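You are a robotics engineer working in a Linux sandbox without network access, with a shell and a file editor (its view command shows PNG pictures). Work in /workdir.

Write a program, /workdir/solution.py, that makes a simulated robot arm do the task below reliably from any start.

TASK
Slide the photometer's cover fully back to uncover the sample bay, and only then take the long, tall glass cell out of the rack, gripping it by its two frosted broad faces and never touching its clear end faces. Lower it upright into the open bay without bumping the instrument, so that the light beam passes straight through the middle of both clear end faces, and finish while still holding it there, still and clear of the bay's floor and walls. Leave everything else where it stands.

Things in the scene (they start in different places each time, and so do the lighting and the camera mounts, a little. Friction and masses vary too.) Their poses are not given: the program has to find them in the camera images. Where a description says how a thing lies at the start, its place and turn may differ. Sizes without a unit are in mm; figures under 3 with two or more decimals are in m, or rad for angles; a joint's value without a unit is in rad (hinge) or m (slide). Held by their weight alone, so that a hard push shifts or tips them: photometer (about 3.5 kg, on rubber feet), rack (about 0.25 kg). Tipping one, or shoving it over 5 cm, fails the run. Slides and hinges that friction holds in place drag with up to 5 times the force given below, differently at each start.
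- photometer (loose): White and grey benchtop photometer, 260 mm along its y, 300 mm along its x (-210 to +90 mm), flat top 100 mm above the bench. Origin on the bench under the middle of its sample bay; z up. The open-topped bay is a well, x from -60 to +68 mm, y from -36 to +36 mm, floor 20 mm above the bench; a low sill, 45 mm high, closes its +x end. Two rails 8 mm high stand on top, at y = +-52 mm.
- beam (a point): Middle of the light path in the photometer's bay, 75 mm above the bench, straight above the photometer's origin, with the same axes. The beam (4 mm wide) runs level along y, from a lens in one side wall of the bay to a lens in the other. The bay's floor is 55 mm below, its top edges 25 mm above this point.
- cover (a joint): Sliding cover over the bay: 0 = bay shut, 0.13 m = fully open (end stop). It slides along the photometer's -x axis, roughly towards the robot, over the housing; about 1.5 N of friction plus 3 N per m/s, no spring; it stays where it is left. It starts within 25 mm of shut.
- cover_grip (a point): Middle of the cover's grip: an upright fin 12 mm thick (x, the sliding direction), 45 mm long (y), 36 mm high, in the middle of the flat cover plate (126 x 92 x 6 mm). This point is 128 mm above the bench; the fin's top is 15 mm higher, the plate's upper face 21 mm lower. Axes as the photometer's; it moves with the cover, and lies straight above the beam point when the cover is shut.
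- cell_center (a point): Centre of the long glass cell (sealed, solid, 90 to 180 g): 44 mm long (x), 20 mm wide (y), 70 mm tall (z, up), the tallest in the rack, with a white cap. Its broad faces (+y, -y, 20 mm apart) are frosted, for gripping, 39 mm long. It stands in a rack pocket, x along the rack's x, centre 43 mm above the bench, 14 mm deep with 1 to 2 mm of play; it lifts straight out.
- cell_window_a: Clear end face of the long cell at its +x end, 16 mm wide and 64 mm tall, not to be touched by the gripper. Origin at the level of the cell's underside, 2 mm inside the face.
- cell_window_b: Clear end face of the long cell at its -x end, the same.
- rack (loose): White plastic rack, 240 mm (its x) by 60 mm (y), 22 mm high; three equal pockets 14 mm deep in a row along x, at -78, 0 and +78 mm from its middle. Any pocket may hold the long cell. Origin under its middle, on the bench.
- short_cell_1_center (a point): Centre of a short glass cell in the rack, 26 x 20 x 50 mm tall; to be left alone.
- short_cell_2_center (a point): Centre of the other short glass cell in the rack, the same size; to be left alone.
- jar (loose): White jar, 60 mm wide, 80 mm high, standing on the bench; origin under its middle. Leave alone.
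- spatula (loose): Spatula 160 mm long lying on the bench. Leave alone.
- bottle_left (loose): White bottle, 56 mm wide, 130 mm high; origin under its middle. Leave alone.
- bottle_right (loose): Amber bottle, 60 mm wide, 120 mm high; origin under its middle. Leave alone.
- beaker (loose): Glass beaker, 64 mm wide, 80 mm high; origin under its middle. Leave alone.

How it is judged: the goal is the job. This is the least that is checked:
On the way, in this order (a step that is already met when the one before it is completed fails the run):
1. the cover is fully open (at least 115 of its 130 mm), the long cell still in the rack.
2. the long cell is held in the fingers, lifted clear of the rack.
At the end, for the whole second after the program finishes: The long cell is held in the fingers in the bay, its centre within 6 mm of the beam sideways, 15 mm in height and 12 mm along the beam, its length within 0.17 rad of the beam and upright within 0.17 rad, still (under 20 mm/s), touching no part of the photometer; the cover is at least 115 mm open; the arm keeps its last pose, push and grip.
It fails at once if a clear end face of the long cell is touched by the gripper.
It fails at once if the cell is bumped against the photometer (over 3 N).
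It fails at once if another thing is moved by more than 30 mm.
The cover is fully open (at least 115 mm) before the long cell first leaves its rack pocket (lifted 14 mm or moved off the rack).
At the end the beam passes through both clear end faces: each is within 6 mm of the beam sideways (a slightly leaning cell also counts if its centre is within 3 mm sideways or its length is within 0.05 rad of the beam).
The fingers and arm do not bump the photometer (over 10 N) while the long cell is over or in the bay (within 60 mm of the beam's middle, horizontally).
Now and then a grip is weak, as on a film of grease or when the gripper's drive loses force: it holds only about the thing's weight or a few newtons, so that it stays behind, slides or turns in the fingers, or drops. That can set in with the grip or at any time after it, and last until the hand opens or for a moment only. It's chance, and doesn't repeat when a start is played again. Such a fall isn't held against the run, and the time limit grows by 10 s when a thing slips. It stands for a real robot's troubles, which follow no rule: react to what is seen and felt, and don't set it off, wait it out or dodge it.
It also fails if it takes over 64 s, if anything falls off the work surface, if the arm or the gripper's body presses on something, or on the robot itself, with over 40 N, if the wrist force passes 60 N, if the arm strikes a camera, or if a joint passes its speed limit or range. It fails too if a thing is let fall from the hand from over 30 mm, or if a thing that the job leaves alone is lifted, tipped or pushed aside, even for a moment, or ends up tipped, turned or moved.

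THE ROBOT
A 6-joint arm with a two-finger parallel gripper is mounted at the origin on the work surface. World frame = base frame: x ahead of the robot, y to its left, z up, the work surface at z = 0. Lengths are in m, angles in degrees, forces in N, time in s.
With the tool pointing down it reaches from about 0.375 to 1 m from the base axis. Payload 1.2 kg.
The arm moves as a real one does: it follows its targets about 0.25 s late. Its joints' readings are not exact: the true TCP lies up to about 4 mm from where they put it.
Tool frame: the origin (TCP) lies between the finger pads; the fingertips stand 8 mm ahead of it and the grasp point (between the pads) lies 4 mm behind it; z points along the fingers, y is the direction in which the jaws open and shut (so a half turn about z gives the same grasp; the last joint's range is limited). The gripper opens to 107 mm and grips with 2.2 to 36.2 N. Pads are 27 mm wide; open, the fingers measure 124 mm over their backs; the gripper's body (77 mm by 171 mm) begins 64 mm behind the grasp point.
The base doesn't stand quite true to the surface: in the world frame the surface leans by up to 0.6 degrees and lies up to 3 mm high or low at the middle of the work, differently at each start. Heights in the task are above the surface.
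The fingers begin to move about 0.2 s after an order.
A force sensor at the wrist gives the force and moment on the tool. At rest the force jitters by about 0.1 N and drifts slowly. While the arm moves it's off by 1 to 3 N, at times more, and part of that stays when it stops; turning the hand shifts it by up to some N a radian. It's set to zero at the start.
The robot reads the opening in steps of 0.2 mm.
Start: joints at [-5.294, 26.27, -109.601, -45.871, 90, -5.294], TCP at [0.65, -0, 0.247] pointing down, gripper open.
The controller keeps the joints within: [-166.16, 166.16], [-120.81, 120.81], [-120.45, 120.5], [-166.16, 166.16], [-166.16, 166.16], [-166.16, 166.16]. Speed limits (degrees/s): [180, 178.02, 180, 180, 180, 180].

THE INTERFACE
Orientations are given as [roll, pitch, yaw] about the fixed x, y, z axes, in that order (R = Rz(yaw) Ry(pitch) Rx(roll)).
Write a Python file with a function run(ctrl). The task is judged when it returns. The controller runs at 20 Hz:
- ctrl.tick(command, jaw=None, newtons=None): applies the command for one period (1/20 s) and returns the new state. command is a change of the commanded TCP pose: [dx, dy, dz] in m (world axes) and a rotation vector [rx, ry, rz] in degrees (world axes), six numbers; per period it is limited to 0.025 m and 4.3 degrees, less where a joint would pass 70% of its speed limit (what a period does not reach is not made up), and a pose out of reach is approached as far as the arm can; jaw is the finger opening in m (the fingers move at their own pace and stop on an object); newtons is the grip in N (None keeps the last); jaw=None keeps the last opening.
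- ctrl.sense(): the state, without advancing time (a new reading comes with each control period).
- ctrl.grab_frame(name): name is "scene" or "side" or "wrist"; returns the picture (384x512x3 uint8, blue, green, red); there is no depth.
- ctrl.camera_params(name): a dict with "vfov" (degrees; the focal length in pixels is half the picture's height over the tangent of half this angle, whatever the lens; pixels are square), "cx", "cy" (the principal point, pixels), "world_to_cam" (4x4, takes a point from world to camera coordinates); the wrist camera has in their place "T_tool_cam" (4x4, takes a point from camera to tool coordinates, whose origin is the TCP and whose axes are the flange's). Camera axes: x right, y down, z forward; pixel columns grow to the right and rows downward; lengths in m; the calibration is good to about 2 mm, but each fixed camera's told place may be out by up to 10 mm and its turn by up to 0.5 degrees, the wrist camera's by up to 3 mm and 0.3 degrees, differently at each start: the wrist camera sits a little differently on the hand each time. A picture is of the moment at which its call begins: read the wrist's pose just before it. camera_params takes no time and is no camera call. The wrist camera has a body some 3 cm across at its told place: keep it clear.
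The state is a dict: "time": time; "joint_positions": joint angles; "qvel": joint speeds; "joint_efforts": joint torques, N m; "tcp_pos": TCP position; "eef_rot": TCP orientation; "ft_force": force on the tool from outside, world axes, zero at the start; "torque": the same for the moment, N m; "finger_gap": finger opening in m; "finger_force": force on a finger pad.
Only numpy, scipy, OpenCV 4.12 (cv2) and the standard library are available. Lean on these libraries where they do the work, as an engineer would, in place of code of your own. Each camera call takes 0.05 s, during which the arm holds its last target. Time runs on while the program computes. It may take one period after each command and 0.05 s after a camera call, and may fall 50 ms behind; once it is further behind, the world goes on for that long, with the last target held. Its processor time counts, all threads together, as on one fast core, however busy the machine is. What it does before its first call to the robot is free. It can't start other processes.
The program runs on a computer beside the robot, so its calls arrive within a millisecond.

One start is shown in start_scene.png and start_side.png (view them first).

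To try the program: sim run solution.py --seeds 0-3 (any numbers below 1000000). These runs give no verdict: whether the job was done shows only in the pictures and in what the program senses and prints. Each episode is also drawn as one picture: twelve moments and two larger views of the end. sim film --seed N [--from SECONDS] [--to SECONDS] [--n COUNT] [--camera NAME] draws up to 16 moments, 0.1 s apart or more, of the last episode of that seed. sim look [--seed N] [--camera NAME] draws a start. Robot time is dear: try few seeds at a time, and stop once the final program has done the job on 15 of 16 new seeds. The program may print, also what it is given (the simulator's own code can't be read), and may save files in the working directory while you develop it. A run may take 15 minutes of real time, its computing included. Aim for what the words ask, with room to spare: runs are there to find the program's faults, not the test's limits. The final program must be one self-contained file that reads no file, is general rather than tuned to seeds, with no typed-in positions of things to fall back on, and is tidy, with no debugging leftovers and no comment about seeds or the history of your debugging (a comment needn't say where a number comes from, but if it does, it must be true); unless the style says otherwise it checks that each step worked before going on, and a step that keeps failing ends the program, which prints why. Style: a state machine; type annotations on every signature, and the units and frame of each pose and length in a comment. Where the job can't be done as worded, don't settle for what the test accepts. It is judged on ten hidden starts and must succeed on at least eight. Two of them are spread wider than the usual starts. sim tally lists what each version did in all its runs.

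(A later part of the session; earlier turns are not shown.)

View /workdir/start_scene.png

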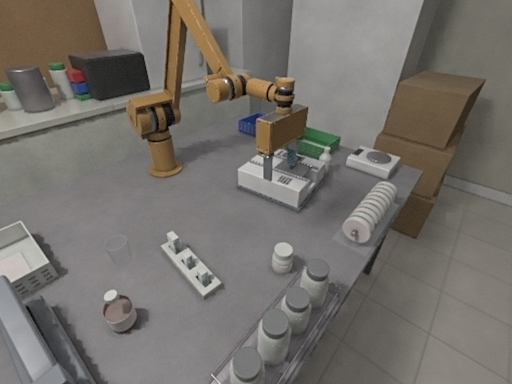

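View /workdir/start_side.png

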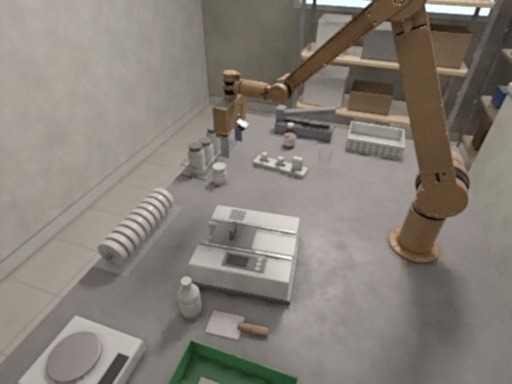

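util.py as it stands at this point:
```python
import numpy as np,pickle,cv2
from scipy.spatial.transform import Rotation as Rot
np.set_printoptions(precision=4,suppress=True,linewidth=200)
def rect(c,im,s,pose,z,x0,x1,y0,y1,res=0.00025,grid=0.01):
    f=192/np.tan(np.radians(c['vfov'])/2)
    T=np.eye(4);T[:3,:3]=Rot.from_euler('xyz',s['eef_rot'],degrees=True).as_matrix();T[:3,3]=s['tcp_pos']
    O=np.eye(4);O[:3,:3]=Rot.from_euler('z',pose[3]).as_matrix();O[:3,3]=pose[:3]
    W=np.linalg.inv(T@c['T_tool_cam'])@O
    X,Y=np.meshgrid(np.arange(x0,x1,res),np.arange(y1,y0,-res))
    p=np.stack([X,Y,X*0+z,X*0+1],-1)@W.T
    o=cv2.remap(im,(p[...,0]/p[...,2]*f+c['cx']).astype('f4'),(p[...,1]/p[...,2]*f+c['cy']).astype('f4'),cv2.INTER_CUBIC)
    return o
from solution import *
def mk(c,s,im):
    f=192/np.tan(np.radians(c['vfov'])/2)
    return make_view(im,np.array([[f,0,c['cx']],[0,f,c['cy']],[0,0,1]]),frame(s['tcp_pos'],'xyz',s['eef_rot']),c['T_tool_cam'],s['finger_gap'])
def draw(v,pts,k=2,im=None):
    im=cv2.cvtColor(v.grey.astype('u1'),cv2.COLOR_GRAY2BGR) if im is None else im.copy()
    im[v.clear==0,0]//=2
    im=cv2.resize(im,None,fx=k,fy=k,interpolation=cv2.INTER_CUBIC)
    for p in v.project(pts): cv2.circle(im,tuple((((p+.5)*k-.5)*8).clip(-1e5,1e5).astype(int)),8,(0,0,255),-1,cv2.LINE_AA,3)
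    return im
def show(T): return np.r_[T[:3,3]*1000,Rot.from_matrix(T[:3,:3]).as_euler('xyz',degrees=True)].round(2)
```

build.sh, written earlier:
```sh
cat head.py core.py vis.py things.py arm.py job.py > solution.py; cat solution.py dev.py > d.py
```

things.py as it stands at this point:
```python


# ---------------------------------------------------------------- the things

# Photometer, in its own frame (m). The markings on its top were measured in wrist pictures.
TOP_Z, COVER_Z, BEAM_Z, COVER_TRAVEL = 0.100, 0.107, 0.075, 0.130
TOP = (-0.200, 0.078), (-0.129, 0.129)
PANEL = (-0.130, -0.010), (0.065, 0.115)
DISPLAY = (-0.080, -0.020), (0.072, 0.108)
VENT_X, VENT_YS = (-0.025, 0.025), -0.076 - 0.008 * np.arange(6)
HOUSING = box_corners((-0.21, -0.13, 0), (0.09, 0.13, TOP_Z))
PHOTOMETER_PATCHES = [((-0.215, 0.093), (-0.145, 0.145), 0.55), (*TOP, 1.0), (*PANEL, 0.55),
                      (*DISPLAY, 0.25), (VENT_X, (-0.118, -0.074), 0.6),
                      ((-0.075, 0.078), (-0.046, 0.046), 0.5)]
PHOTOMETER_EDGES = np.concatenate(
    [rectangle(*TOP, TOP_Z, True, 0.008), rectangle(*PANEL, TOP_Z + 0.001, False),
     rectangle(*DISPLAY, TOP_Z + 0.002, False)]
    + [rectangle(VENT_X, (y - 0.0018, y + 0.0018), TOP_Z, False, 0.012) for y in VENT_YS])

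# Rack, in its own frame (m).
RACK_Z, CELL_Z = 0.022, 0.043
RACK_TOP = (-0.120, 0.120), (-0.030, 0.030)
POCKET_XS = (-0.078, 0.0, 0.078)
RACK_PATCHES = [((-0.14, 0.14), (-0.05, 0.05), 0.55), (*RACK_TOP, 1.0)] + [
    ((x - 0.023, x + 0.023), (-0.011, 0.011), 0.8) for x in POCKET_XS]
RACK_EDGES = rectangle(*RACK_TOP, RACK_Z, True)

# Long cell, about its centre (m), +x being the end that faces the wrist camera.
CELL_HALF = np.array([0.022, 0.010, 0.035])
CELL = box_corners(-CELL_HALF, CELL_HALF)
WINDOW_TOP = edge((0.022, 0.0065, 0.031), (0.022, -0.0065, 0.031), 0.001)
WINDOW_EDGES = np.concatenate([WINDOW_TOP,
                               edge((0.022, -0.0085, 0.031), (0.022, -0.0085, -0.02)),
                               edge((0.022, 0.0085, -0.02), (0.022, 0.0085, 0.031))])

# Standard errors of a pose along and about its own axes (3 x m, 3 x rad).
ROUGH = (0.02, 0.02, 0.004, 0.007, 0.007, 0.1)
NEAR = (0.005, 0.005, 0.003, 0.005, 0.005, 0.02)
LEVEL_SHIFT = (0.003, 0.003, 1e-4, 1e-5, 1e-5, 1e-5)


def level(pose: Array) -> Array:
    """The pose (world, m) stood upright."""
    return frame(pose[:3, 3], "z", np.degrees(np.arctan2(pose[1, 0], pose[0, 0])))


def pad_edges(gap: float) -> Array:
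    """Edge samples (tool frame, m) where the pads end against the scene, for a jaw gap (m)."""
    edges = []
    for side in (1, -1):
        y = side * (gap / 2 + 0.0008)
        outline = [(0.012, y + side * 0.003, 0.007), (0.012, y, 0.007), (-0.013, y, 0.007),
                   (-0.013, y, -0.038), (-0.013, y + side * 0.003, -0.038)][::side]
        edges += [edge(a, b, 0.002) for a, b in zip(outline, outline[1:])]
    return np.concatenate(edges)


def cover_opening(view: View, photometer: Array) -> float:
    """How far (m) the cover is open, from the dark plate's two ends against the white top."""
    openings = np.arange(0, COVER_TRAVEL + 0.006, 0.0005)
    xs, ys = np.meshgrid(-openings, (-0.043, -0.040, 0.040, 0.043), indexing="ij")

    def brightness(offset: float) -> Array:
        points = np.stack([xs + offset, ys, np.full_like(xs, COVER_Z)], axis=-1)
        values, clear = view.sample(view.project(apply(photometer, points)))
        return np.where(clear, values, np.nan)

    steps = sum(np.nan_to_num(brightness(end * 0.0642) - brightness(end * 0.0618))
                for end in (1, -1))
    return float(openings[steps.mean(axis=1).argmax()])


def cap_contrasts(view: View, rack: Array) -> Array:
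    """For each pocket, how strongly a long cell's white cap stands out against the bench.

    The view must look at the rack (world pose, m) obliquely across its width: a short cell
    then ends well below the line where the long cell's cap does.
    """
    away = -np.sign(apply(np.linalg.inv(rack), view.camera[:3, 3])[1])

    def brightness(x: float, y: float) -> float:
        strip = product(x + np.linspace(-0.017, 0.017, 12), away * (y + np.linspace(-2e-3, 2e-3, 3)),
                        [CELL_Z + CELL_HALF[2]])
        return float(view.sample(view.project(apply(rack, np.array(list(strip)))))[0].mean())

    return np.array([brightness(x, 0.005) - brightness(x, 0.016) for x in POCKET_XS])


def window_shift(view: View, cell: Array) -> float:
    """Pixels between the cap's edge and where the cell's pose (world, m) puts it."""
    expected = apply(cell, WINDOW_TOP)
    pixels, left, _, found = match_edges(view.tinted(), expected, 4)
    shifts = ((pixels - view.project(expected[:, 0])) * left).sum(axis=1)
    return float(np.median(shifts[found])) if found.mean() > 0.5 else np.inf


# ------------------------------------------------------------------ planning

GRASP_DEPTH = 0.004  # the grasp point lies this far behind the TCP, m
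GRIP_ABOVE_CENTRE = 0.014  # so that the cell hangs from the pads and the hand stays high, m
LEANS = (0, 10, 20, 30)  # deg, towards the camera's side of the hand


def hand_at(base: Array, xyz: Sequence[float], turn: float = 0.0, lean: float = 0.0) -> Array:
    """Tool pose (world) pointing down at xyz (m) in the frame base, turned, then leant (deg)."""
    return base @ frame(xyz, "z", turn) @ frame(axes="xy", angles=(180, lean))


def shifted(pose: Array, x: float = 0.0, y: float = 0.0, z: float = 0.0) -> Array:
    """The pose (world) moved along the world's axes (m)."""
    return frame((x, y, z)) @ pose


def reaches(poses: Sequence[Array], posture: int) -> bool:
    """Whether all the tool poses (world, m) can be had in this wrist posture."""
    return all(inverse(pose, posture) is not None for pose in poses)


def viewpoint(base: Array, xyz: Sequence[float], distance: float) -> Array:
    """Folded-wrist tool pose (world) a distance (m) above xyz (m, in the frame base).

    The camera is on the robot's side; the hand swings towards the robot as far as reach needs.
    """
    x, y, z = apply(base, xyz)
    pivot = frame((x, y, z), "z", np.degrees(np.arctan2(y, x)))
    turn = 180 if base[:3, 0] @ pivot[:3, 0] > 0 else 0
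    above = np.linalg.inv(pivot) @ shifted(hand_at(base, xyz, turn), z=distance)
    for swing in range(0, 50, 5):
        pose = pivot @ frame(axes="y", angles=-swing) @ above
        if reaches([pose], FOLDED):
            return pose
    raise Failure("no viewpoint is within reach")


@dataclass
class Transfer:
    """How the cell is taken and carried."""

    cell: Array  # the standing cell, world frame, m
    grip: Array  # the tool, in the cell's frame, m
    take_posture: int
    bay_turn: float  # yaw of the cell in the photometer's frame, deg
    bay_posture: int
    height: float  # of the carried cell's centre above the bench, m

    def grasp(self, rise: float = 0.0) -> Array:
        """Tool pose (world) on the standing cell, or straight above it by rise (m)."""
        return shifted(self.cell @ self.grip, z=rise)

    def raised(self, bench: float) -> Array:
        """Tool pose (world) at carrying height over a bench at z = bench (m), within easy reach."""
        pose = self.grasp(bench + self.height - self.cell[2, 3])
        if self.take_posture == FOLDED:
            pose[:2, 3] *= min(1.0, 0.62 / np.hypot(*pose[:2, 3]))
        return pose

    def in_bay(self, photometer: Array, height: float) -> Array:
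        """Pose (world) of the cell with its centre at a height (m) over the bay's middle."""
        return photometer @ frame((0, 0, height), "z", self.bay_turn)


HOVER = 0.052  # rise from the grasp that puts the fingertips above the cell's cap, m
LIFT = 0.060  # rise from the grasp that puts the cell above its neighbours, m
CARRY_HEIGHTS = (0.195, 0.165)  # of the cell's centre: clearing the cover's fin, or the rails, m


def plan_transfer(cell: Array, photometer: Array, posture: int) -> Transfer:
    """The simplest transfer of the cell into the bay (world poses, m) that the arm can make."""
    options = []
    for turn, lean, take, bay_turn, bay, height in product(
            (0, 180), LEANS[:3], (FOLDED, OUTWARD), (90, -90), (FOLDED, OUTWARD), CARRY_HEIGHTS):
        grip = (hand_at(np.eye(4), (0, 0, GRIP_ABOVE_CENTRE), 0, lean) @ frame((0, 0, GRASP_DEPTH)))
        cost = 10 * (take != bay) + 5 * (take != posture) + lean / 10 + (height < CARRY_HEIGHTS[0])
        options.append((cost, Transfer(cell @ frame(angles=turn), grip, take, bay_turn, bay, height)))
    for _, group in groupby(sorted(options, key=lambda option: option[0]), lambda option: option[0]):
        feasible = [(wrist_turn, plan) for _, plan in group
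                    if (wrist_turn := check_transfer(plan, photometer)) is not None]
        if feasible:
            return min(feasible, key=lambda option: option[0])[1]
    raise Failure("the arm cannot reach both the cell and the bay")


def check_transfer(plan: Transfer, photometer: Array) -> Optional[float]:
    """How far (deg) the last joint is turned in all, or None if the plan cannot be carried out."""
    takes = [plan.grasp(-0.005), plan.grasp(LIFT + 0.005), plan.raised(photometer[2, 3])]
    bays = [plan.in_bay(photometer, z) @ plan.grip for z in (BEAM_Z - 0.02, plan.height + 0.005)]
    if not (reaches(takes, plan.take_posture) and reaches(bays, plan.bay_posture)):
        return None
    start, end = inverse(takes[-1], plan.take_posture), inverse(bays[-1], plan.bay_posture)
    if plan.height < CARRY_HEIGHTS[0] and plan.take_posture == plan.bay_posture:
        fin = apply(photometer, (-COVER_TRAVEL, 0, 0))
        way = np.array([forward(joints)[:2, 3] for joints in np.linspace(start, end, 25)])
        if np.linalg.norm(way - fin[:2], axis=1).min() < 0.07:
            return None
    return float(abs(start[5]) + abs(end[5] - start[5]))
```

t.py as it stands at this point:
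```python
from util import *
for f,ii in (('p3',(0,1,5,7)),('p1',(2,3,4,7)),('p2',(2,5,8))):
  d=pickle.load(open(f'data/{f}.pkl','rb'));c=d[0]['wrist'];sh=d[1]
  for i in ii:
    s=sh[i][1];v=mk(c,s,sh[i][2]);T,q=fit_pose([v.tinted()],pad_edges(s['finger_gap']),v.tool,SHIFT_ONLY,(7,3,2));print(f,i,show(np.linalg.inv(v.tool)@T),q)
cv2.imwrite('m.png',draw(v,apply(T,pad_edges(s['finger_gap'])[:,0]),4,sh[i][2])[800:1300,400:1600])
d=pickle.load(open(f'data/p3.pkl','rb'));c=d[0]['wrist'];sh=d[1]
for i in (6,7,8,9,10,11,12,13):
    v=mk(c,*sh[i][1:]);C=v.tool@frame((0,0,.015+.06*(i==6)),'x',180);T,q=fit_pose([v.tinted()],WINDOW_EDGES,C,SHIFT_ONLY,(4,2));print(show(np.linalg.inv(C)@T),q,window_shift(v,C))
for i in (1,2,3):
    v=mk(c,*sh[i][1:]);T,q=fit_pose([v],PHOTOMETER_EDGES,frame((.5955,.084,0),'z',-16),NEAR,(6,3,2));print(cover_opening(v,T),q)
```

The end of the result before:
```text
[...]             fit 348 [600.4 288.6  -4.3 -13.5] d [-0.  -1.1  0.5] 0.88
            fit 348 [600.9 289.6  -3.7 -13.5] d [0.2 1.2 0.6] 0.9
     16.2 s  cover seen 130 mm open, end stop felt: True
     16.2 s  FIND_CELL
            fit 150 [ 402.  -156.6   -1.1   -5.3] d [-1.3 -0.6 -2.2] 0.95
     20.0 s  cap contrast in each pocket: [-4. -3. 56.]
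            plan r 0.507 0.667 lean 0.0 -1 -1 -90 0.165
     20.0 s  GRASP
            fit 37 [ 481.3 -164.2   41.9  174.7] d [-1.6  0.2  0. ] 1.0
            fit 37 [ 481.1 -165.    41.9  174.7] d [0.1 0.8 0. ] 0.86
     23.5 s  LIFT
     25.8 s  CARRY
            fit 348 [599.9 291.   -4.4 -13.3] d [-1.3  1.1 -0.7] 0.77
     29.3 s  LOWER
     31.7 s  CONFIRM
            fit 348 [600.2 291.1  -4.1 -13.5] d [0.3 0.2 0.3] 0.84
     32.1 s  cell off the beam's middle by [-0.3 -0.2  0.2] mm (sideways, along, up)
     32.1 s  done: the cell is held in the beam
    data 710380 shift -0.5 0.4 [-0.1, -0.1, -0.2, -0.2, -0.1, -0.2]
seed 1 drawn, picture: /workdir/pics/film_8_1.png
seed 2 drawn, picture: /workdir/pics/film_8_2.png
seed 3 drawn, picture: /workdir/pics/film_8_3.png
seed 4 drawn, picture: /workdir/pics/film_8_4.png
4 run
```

```bash
cd /workdir; sed -i "s/k=f\"{int(c\['vfov'\]\*1e4)}\"/k=int(abs(c['T_tool_cam'][1][3]+c['T_tool_cam'][0][3]+ctrl.camera_params('scene')['world_to_cam'][0][3])*1e6)/" dev.py; sim film --seed 1 --from 27 --to 32 --n 12 --camera wrist
```

View /workdir/pics/film_8_1.png

```text
picture: /workdir/pics/part_0_1.png
```

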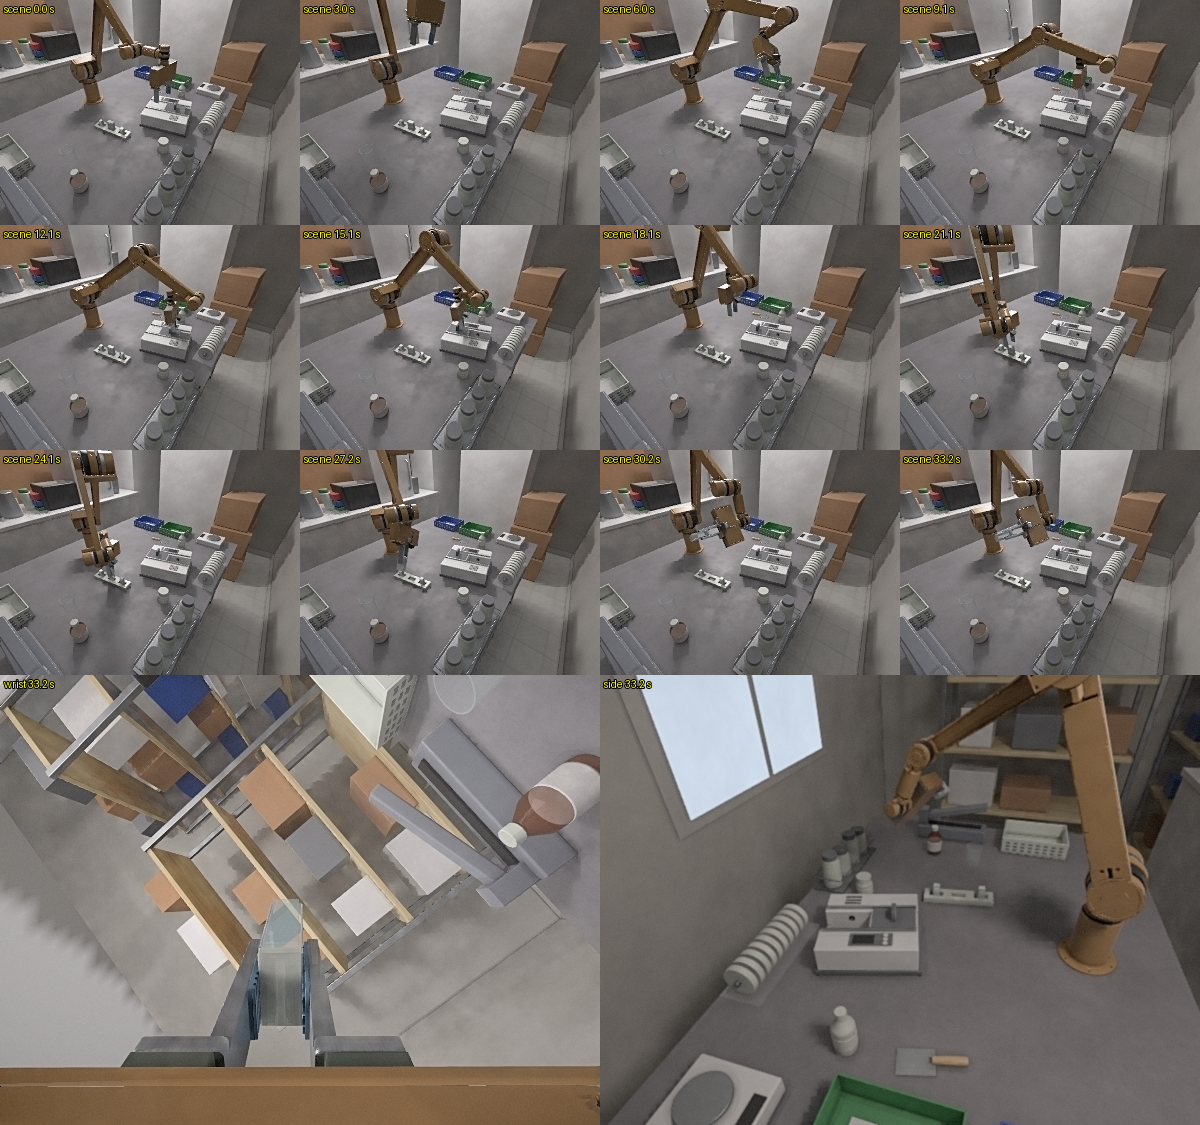

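```bash
cd /workdir; python3 - <<'E'
s=open('things.py').read()
i=s.index('# ------------------------------------------------------------------ planning')
s=s[:i]+'''def slip_in_hand(view: View, cell: Array) -> tuple[Array, float, float]:
    """Find the held cell again, given its pose (world, m) had it not moved in the fingers.

    Between the pads it can only slide in its own x-z plane and turn about its y. Returns its
    move (a pose in its own frame, m), how far it slid down (m) and how far it turned (deg).
    """
    slide, drift, turn = np.array(list(product(np.arange(-0.004, 0.034, 0.001),
                                               np.arange(-0.006, 0.0061, 0.001),
                                               np.arange(-24, 24.1, 1.5)))).T
    turns = Rotation.from_euler("y", turn[:, None], degrees=True).as_matrix()
    pivot = np.array([0, 0, GRIP_ABOVE_CENTRE])
    shifts = np.c_[drift, np.zeros_like(drift), -slide] + pivot - turns @ pivot

    def step(image: View, points: Sequence[Sequence[float]], across: Sequence[float]) -> Array:
        moved = np.einsum("nij,kj->nki", turns, np.array(points)) + shifts[:, None]
        pixels = image.project(apply(cell, moved))
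        return (image.sample(pixels + across)[0] - image.sample(pixels - across)[0]).mean(axis=1)

    glass, ys, zs = view.tinted(), (-0.005, 0, 0.005), (0.028, 0.02, 0.005, -0.015)
    score = (2 * np.tanh(step(glass, [(0.022, y, 0.031) for y in ys], (0, -1.2)) / 25)
             + np.tanh(step(glass, [(0.022, y, -0.035) for y in ys], (0, 1.2)) / 15)
             + np.tanh(np.abs(step(view, [(-0.022, y, 0.035) for y in ys], (0, 0.8))) / 30)
             + np.tanh(step(glass, [(0.022, 0.0085, z) for z in zs], (1.2, 0)) / 25)
             + np.tanh(step(glass, [(0.022, -0.0085, z) for z in zs], (-1.2, 0)) / 25)
             - 0.03 * np.abs(turn) - 80 * np.abs(drift) - 5 * np.abs(slide))
    best = score.argmax()
    return frame(shifts[best], "y", turn[best]), float(slide[best]), float(turn[best])


'''+s[i:]
open('things.py','w').write(s)
E
sh build.sh
cat > t.py <<'E'
from util import *
import time
P,sh,log,fits=pickle.load(open('data/r710380.pkl','rb'));c=dict(P['wrist'])
pf=fits[0];v=mk(c,*sh[0][1:]);c['T_tool_cam']=np.linalg.inv(pf[3])@v.camera
f=[f for f in fits if len(f[1])==37][-1];v=mk(c,*sh[f[0]][1:]);H=np.linalg.inv(v.tool)@f[3]
for i in range(f[0],len(sh),5):
    v=mk(c,*sh[i][1:]);o=[]
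    for sl,tu in ((0,0),(.004,0),(.002,6),(.0,-9)):
        M=frame((0,0,.014-sl),'y',tu)@frame((0,0,-.014))
        t=time.time();m,a,b=slip_in_hand(v,v.tool@H@np.linalg.inv(M));t=time.time()-t
        o+=[round((a-sl)*1000),round(b-tu,1),'|']
    print(i,*o,t)
E
python3 t.py
```

```text
7 -1 1.5 | -1 1.5 | -1 1.5 | -1 1.5 | 0.10802006721496582
12 -1 1.5 | -1 1.5 | -1 1.5 | 16 -1.5 | 0.10704851150512695
17 1 0.0 | 1 0.0 | 1 -1.5 | 0 0.0 | 0.1111149787902832
22 6 3.0 | 6 3.0 | 5 3.0 | 5 4.5 | 0.10725545883178711
27 7 1.5 | 7 1.5 | 6 3.0 | -2 7.5 | 0.10837435722351074
32 1 0.0 | 1 0.0 | 1 0.0 | 1 0.0 | 0.1060340404510498
37 2 -1.5 | 2 -1.5 | 2 -1.5 | -2 9.0 | 0.10843944549560547
42 0 0.0 | 0 0.0 | 0 0.0 | 0 0.0 | 0.1074061393737793
47 13 -3.0 | 13 -3.0 | 7 -6.0 | 12 -3.0 | 0.10730600357055664
52 13 -3.0 | 13 -3.0 | 7 -6.0 | 14 -3.0 | 0.10799670219421387
57 13 -3.0 | 13 -3.0 | 6 -7.5 | 12 -3.0 | 0.10986328125
62 13 -3.0 | 13 -3.0 | 6 -7.5 | 14 -3.0 | 0.10924386978149414
67 0 0.0 | 0 0.0 | 0 0.0 | 14 -3.0 | 0.10829925537109375
72 3 -1.5 | 3 -1.5 | 3 -1.5 | -3 4.5 | 0.11083531379699707
77 -4 0.0 | -5 0.0 | -6 0.0 | 9 0.0 | 0.11121988296508789
82 1 -1.5 | 1 -1.5 | 1 -1.5 | 2 -1.5 | 0.11349940299987793
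87 13 4.5 | 13 4.5 | 1 -1.5 | 13 4.5 | 0.11060428619384766
92 10 -3.0 | 10 -3.0 | 11 -3.0 | 11 -3.0 | 0.10923624038696289
97 2 -1.5 | 2 -1.5 | 1 -1.5 | 2 -1.5 | 0.10843372344970703
```

```bash
cd /workdir; cat > t2.py <<'E'
exec(open('t.py').read().split('for i in range(f[0]')[0])
o=[];o2=[]
for i in (7,12,22,32,47,57,77,87,92,97):
    v=mk(c,*sh[i][1:])
    pts=np.array([(.022,0,.031),(.022,0,-.035),(-.022,0,.035),(.022,.0085,.028),(.022,-.0085,.028),(.022,.0085,-.015),(.022,-.0085,-.015)])
    v.clear[:]=1
    g=lambda im:draw(v,apply(v.tool@H,pts),4,im)[680:1320,930:1110]
    o.append(g(sh[i][2]));o2.append(g(cv2.cvtColor(np.clip(v.blue*2+128,0,255).astype('u1'),cv2.COLOR_GRAY2BGR)))
cv2.imwrite('m.png',np.vstack([np.hstack(o),np.hstack(o2)]))
E
python3 t2.py
```

View /workdir/m.png

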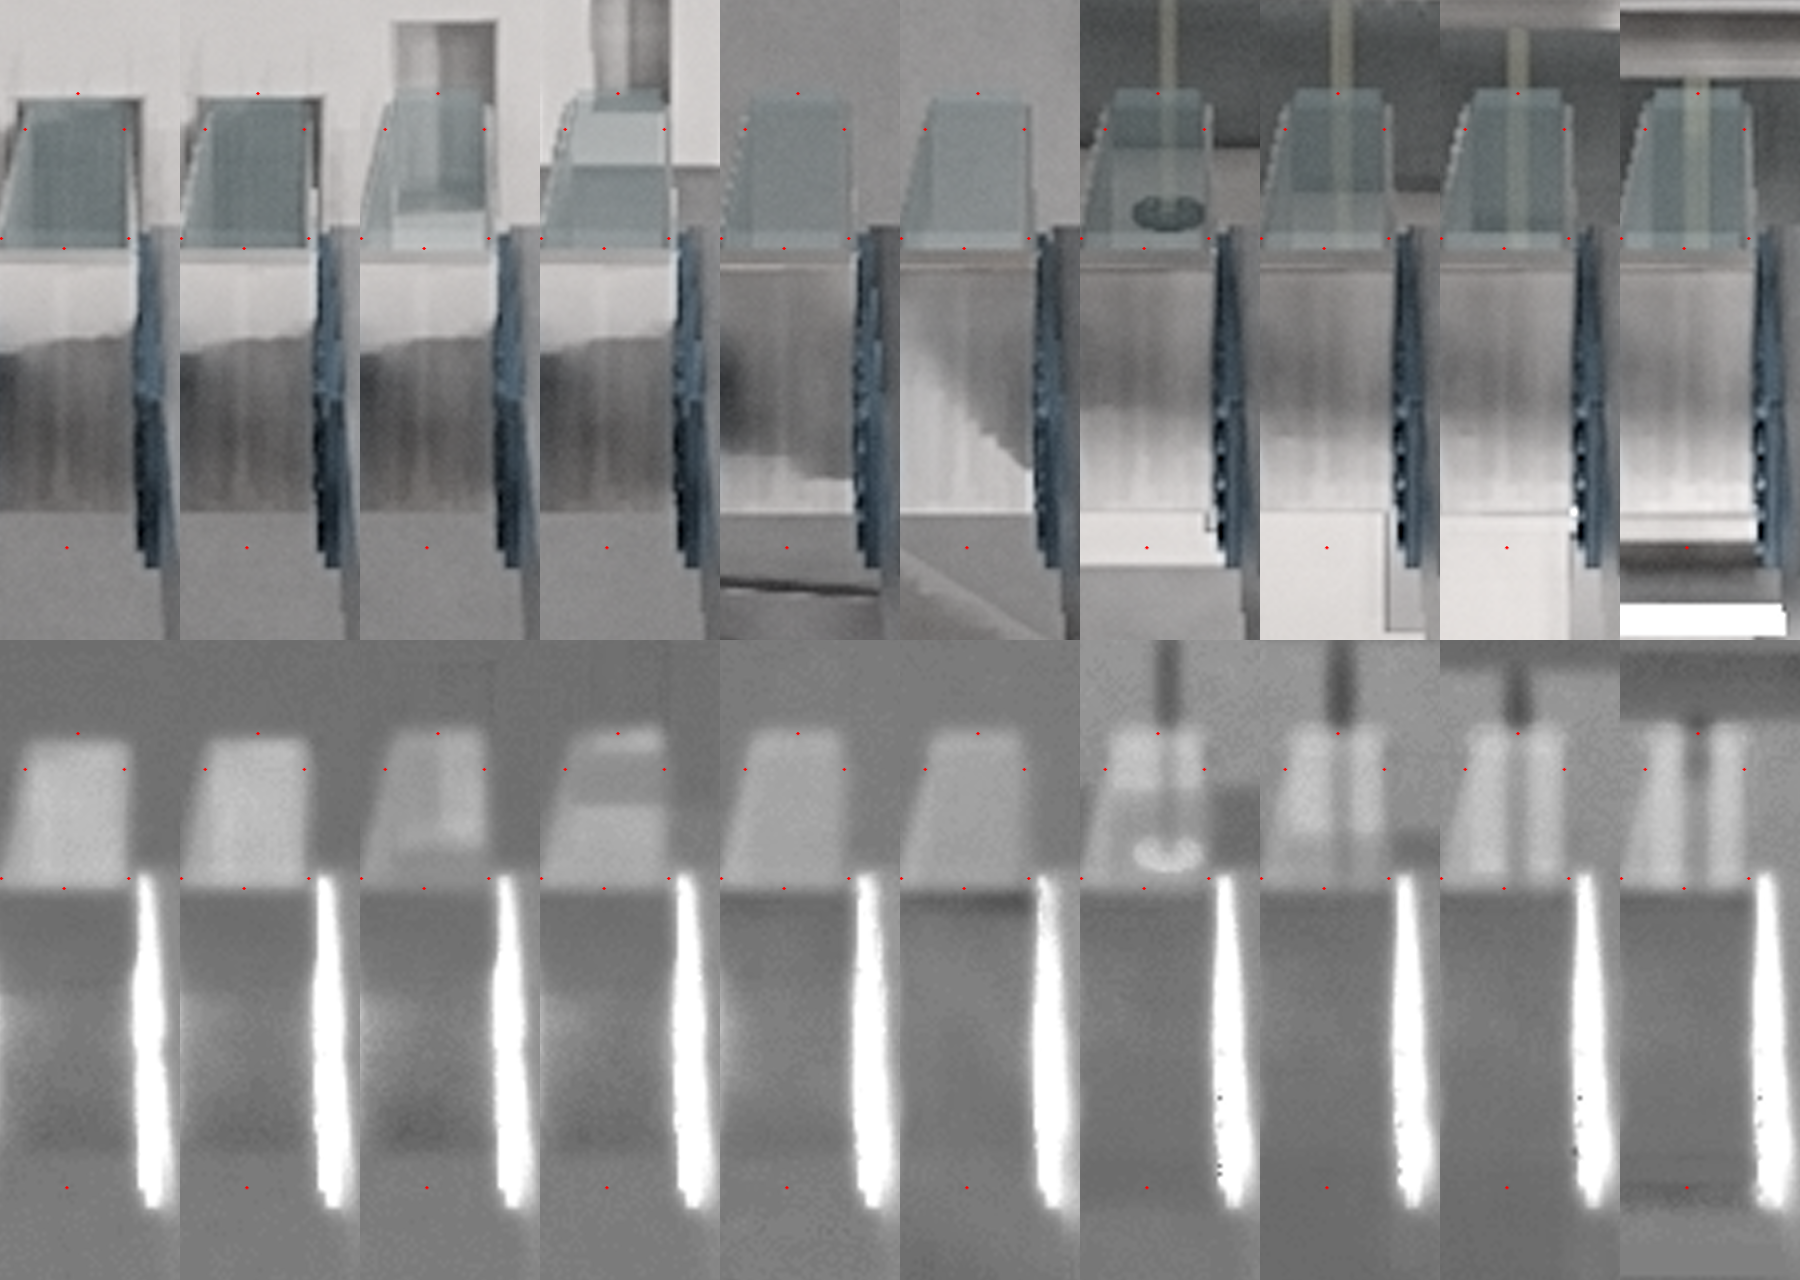

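```bash
cd /workdir; cat > t2.py <<'E'
exec(open('t.py').read().split('for i in range(f[0]')[0])
def rowscan(v,im,C,z):
    X,Y=np.meshgrid(np.arange(-.04,.04,.0001),np.arange(.02,-.02,-.0001))
    px=v.project(apply(C,np.stack([X,Y,X*0+z],-1))).astype('f4')
    o=cv2.remap(im,px[...,0],px[...,1],cv2.INTER_CUBIC);cv2.rectangle(o,(180,100),(620,300),(0,0,255));return o
print([(f[0],len(f[1])) for f in fits])
K=[f for f in fits if len(f[1])==150][-1]
C=level(K[3])@frame((.078,0,.043),'z',180)
a=[rowscan(mk(c,*sh[i][1:]),sh[i][2],C,.035) for i in (K[0]-1,K[0],K[0]+1,K[0]+2)]
P,sh,log=pickle.load(open('data/p3.pkl','rb'));c=P['wrist']
v=mk(c,*sh[5][1:]);K,_=fit_pose([v],RACK_EDGES,frame((.4887,-.2907,0),'z',-1.8),NEAR,(4,2));C=level(K)@frame((-.078,0,.043),'z',180)
b=[rowscan(mk(c,*sh[i][1:]),sh[i][2],C,.035) for i in (0,5,6,7)]
cv2.imwrite('m.png',np.hstack([np.vstack(a),np.vstack(b)]))
E
python3 t2.py
```

View /workdir/m.png

```text
[(0, 80), (0, 348), (0, 150), (1, 348), (2, 348), (3, 348), (5, 150), (6, 37), (7, 37), (70, 348), (100, 348)]
```

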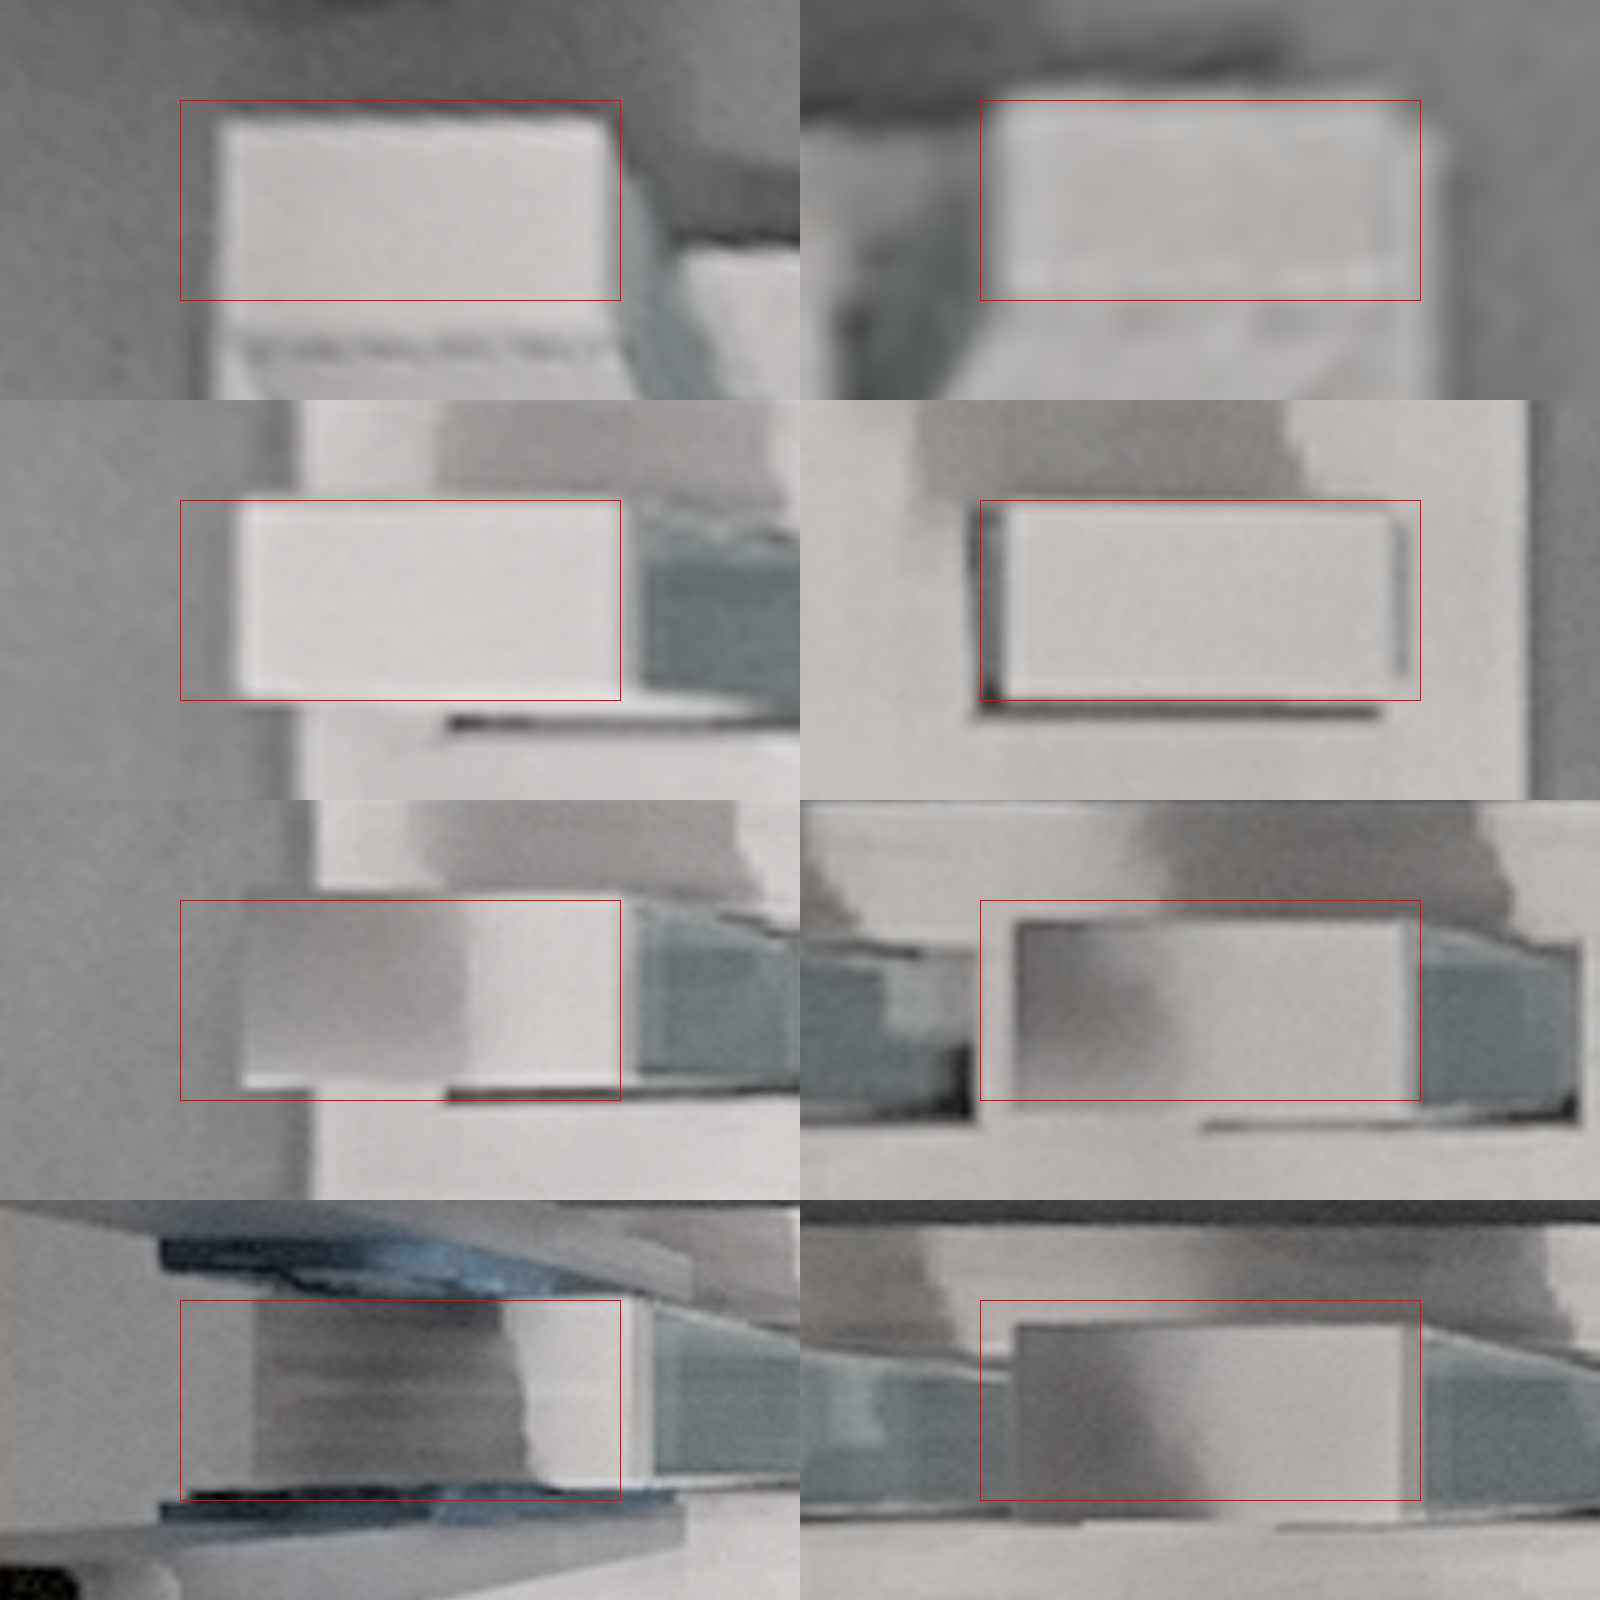

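```bash
cd /workdir; cat > t2.py <<'E'
exec(open('t.py').read().split('for i in range(f[0]')[0])
K=[f for f in fits if len(f[1])==150][-1]
vs=[mk(c,*sh[i][1:]) for i in (4,5,6,7)]
for v in vs:
    for sp in (NEAR,(.01,.01,.02,1e-4,1e-4,.02)):
        T,q=fit_pose([v],RACK_EDGES,level(K[3]),sp,(4,2));print(show(T),q)
T,q=fit_pose(vs[1:],RACK_EDGES,level(K[3]),NEAR,(4,2));print(show(T),q)
cv2.imwrite('m.png',np.hstack([draw(v,apply(K[3],RACK_EDGES[::3,0]),3,sh[i][2])[0:1000,a:a+560] for v,i,a in zip(vs,(4,5,6),(150,480,480))]))
E
python3 t2.py
```

View /workdir/m.png

```text
[ 417.07 -335.17   -7.43   -0.11    0.05  -23.12] 0.9333333333333333
[ 417.05 -335.24   -7.68   -0.      0.    -23.09] 0.9066666666666666
[ 416.8  -334.57   -4.27   -0.      0.01  -23.24] 0.9
[ 416.49 -334.51   -5.52   -0.      0.    -23.24] 0.9066666666666666
[ 414.7  -334.47   -6.02    0.02    0.02  -23.27] 0.9435483870967742
[ 414.73 -334.49   -6.15    0.      0.    -23.27] 0.9435483870967742
[ 415.82 -335.08   -6.59    0.      0.02  -23.28] 0.967741935483871
[ 416.62 -335.42   -6.64    0.      0.    -23.28] 0.9361702127659575
[ 415.86 -335.     -6.78   -0.09    0.13  -23.28] 0.9509536784741145
```

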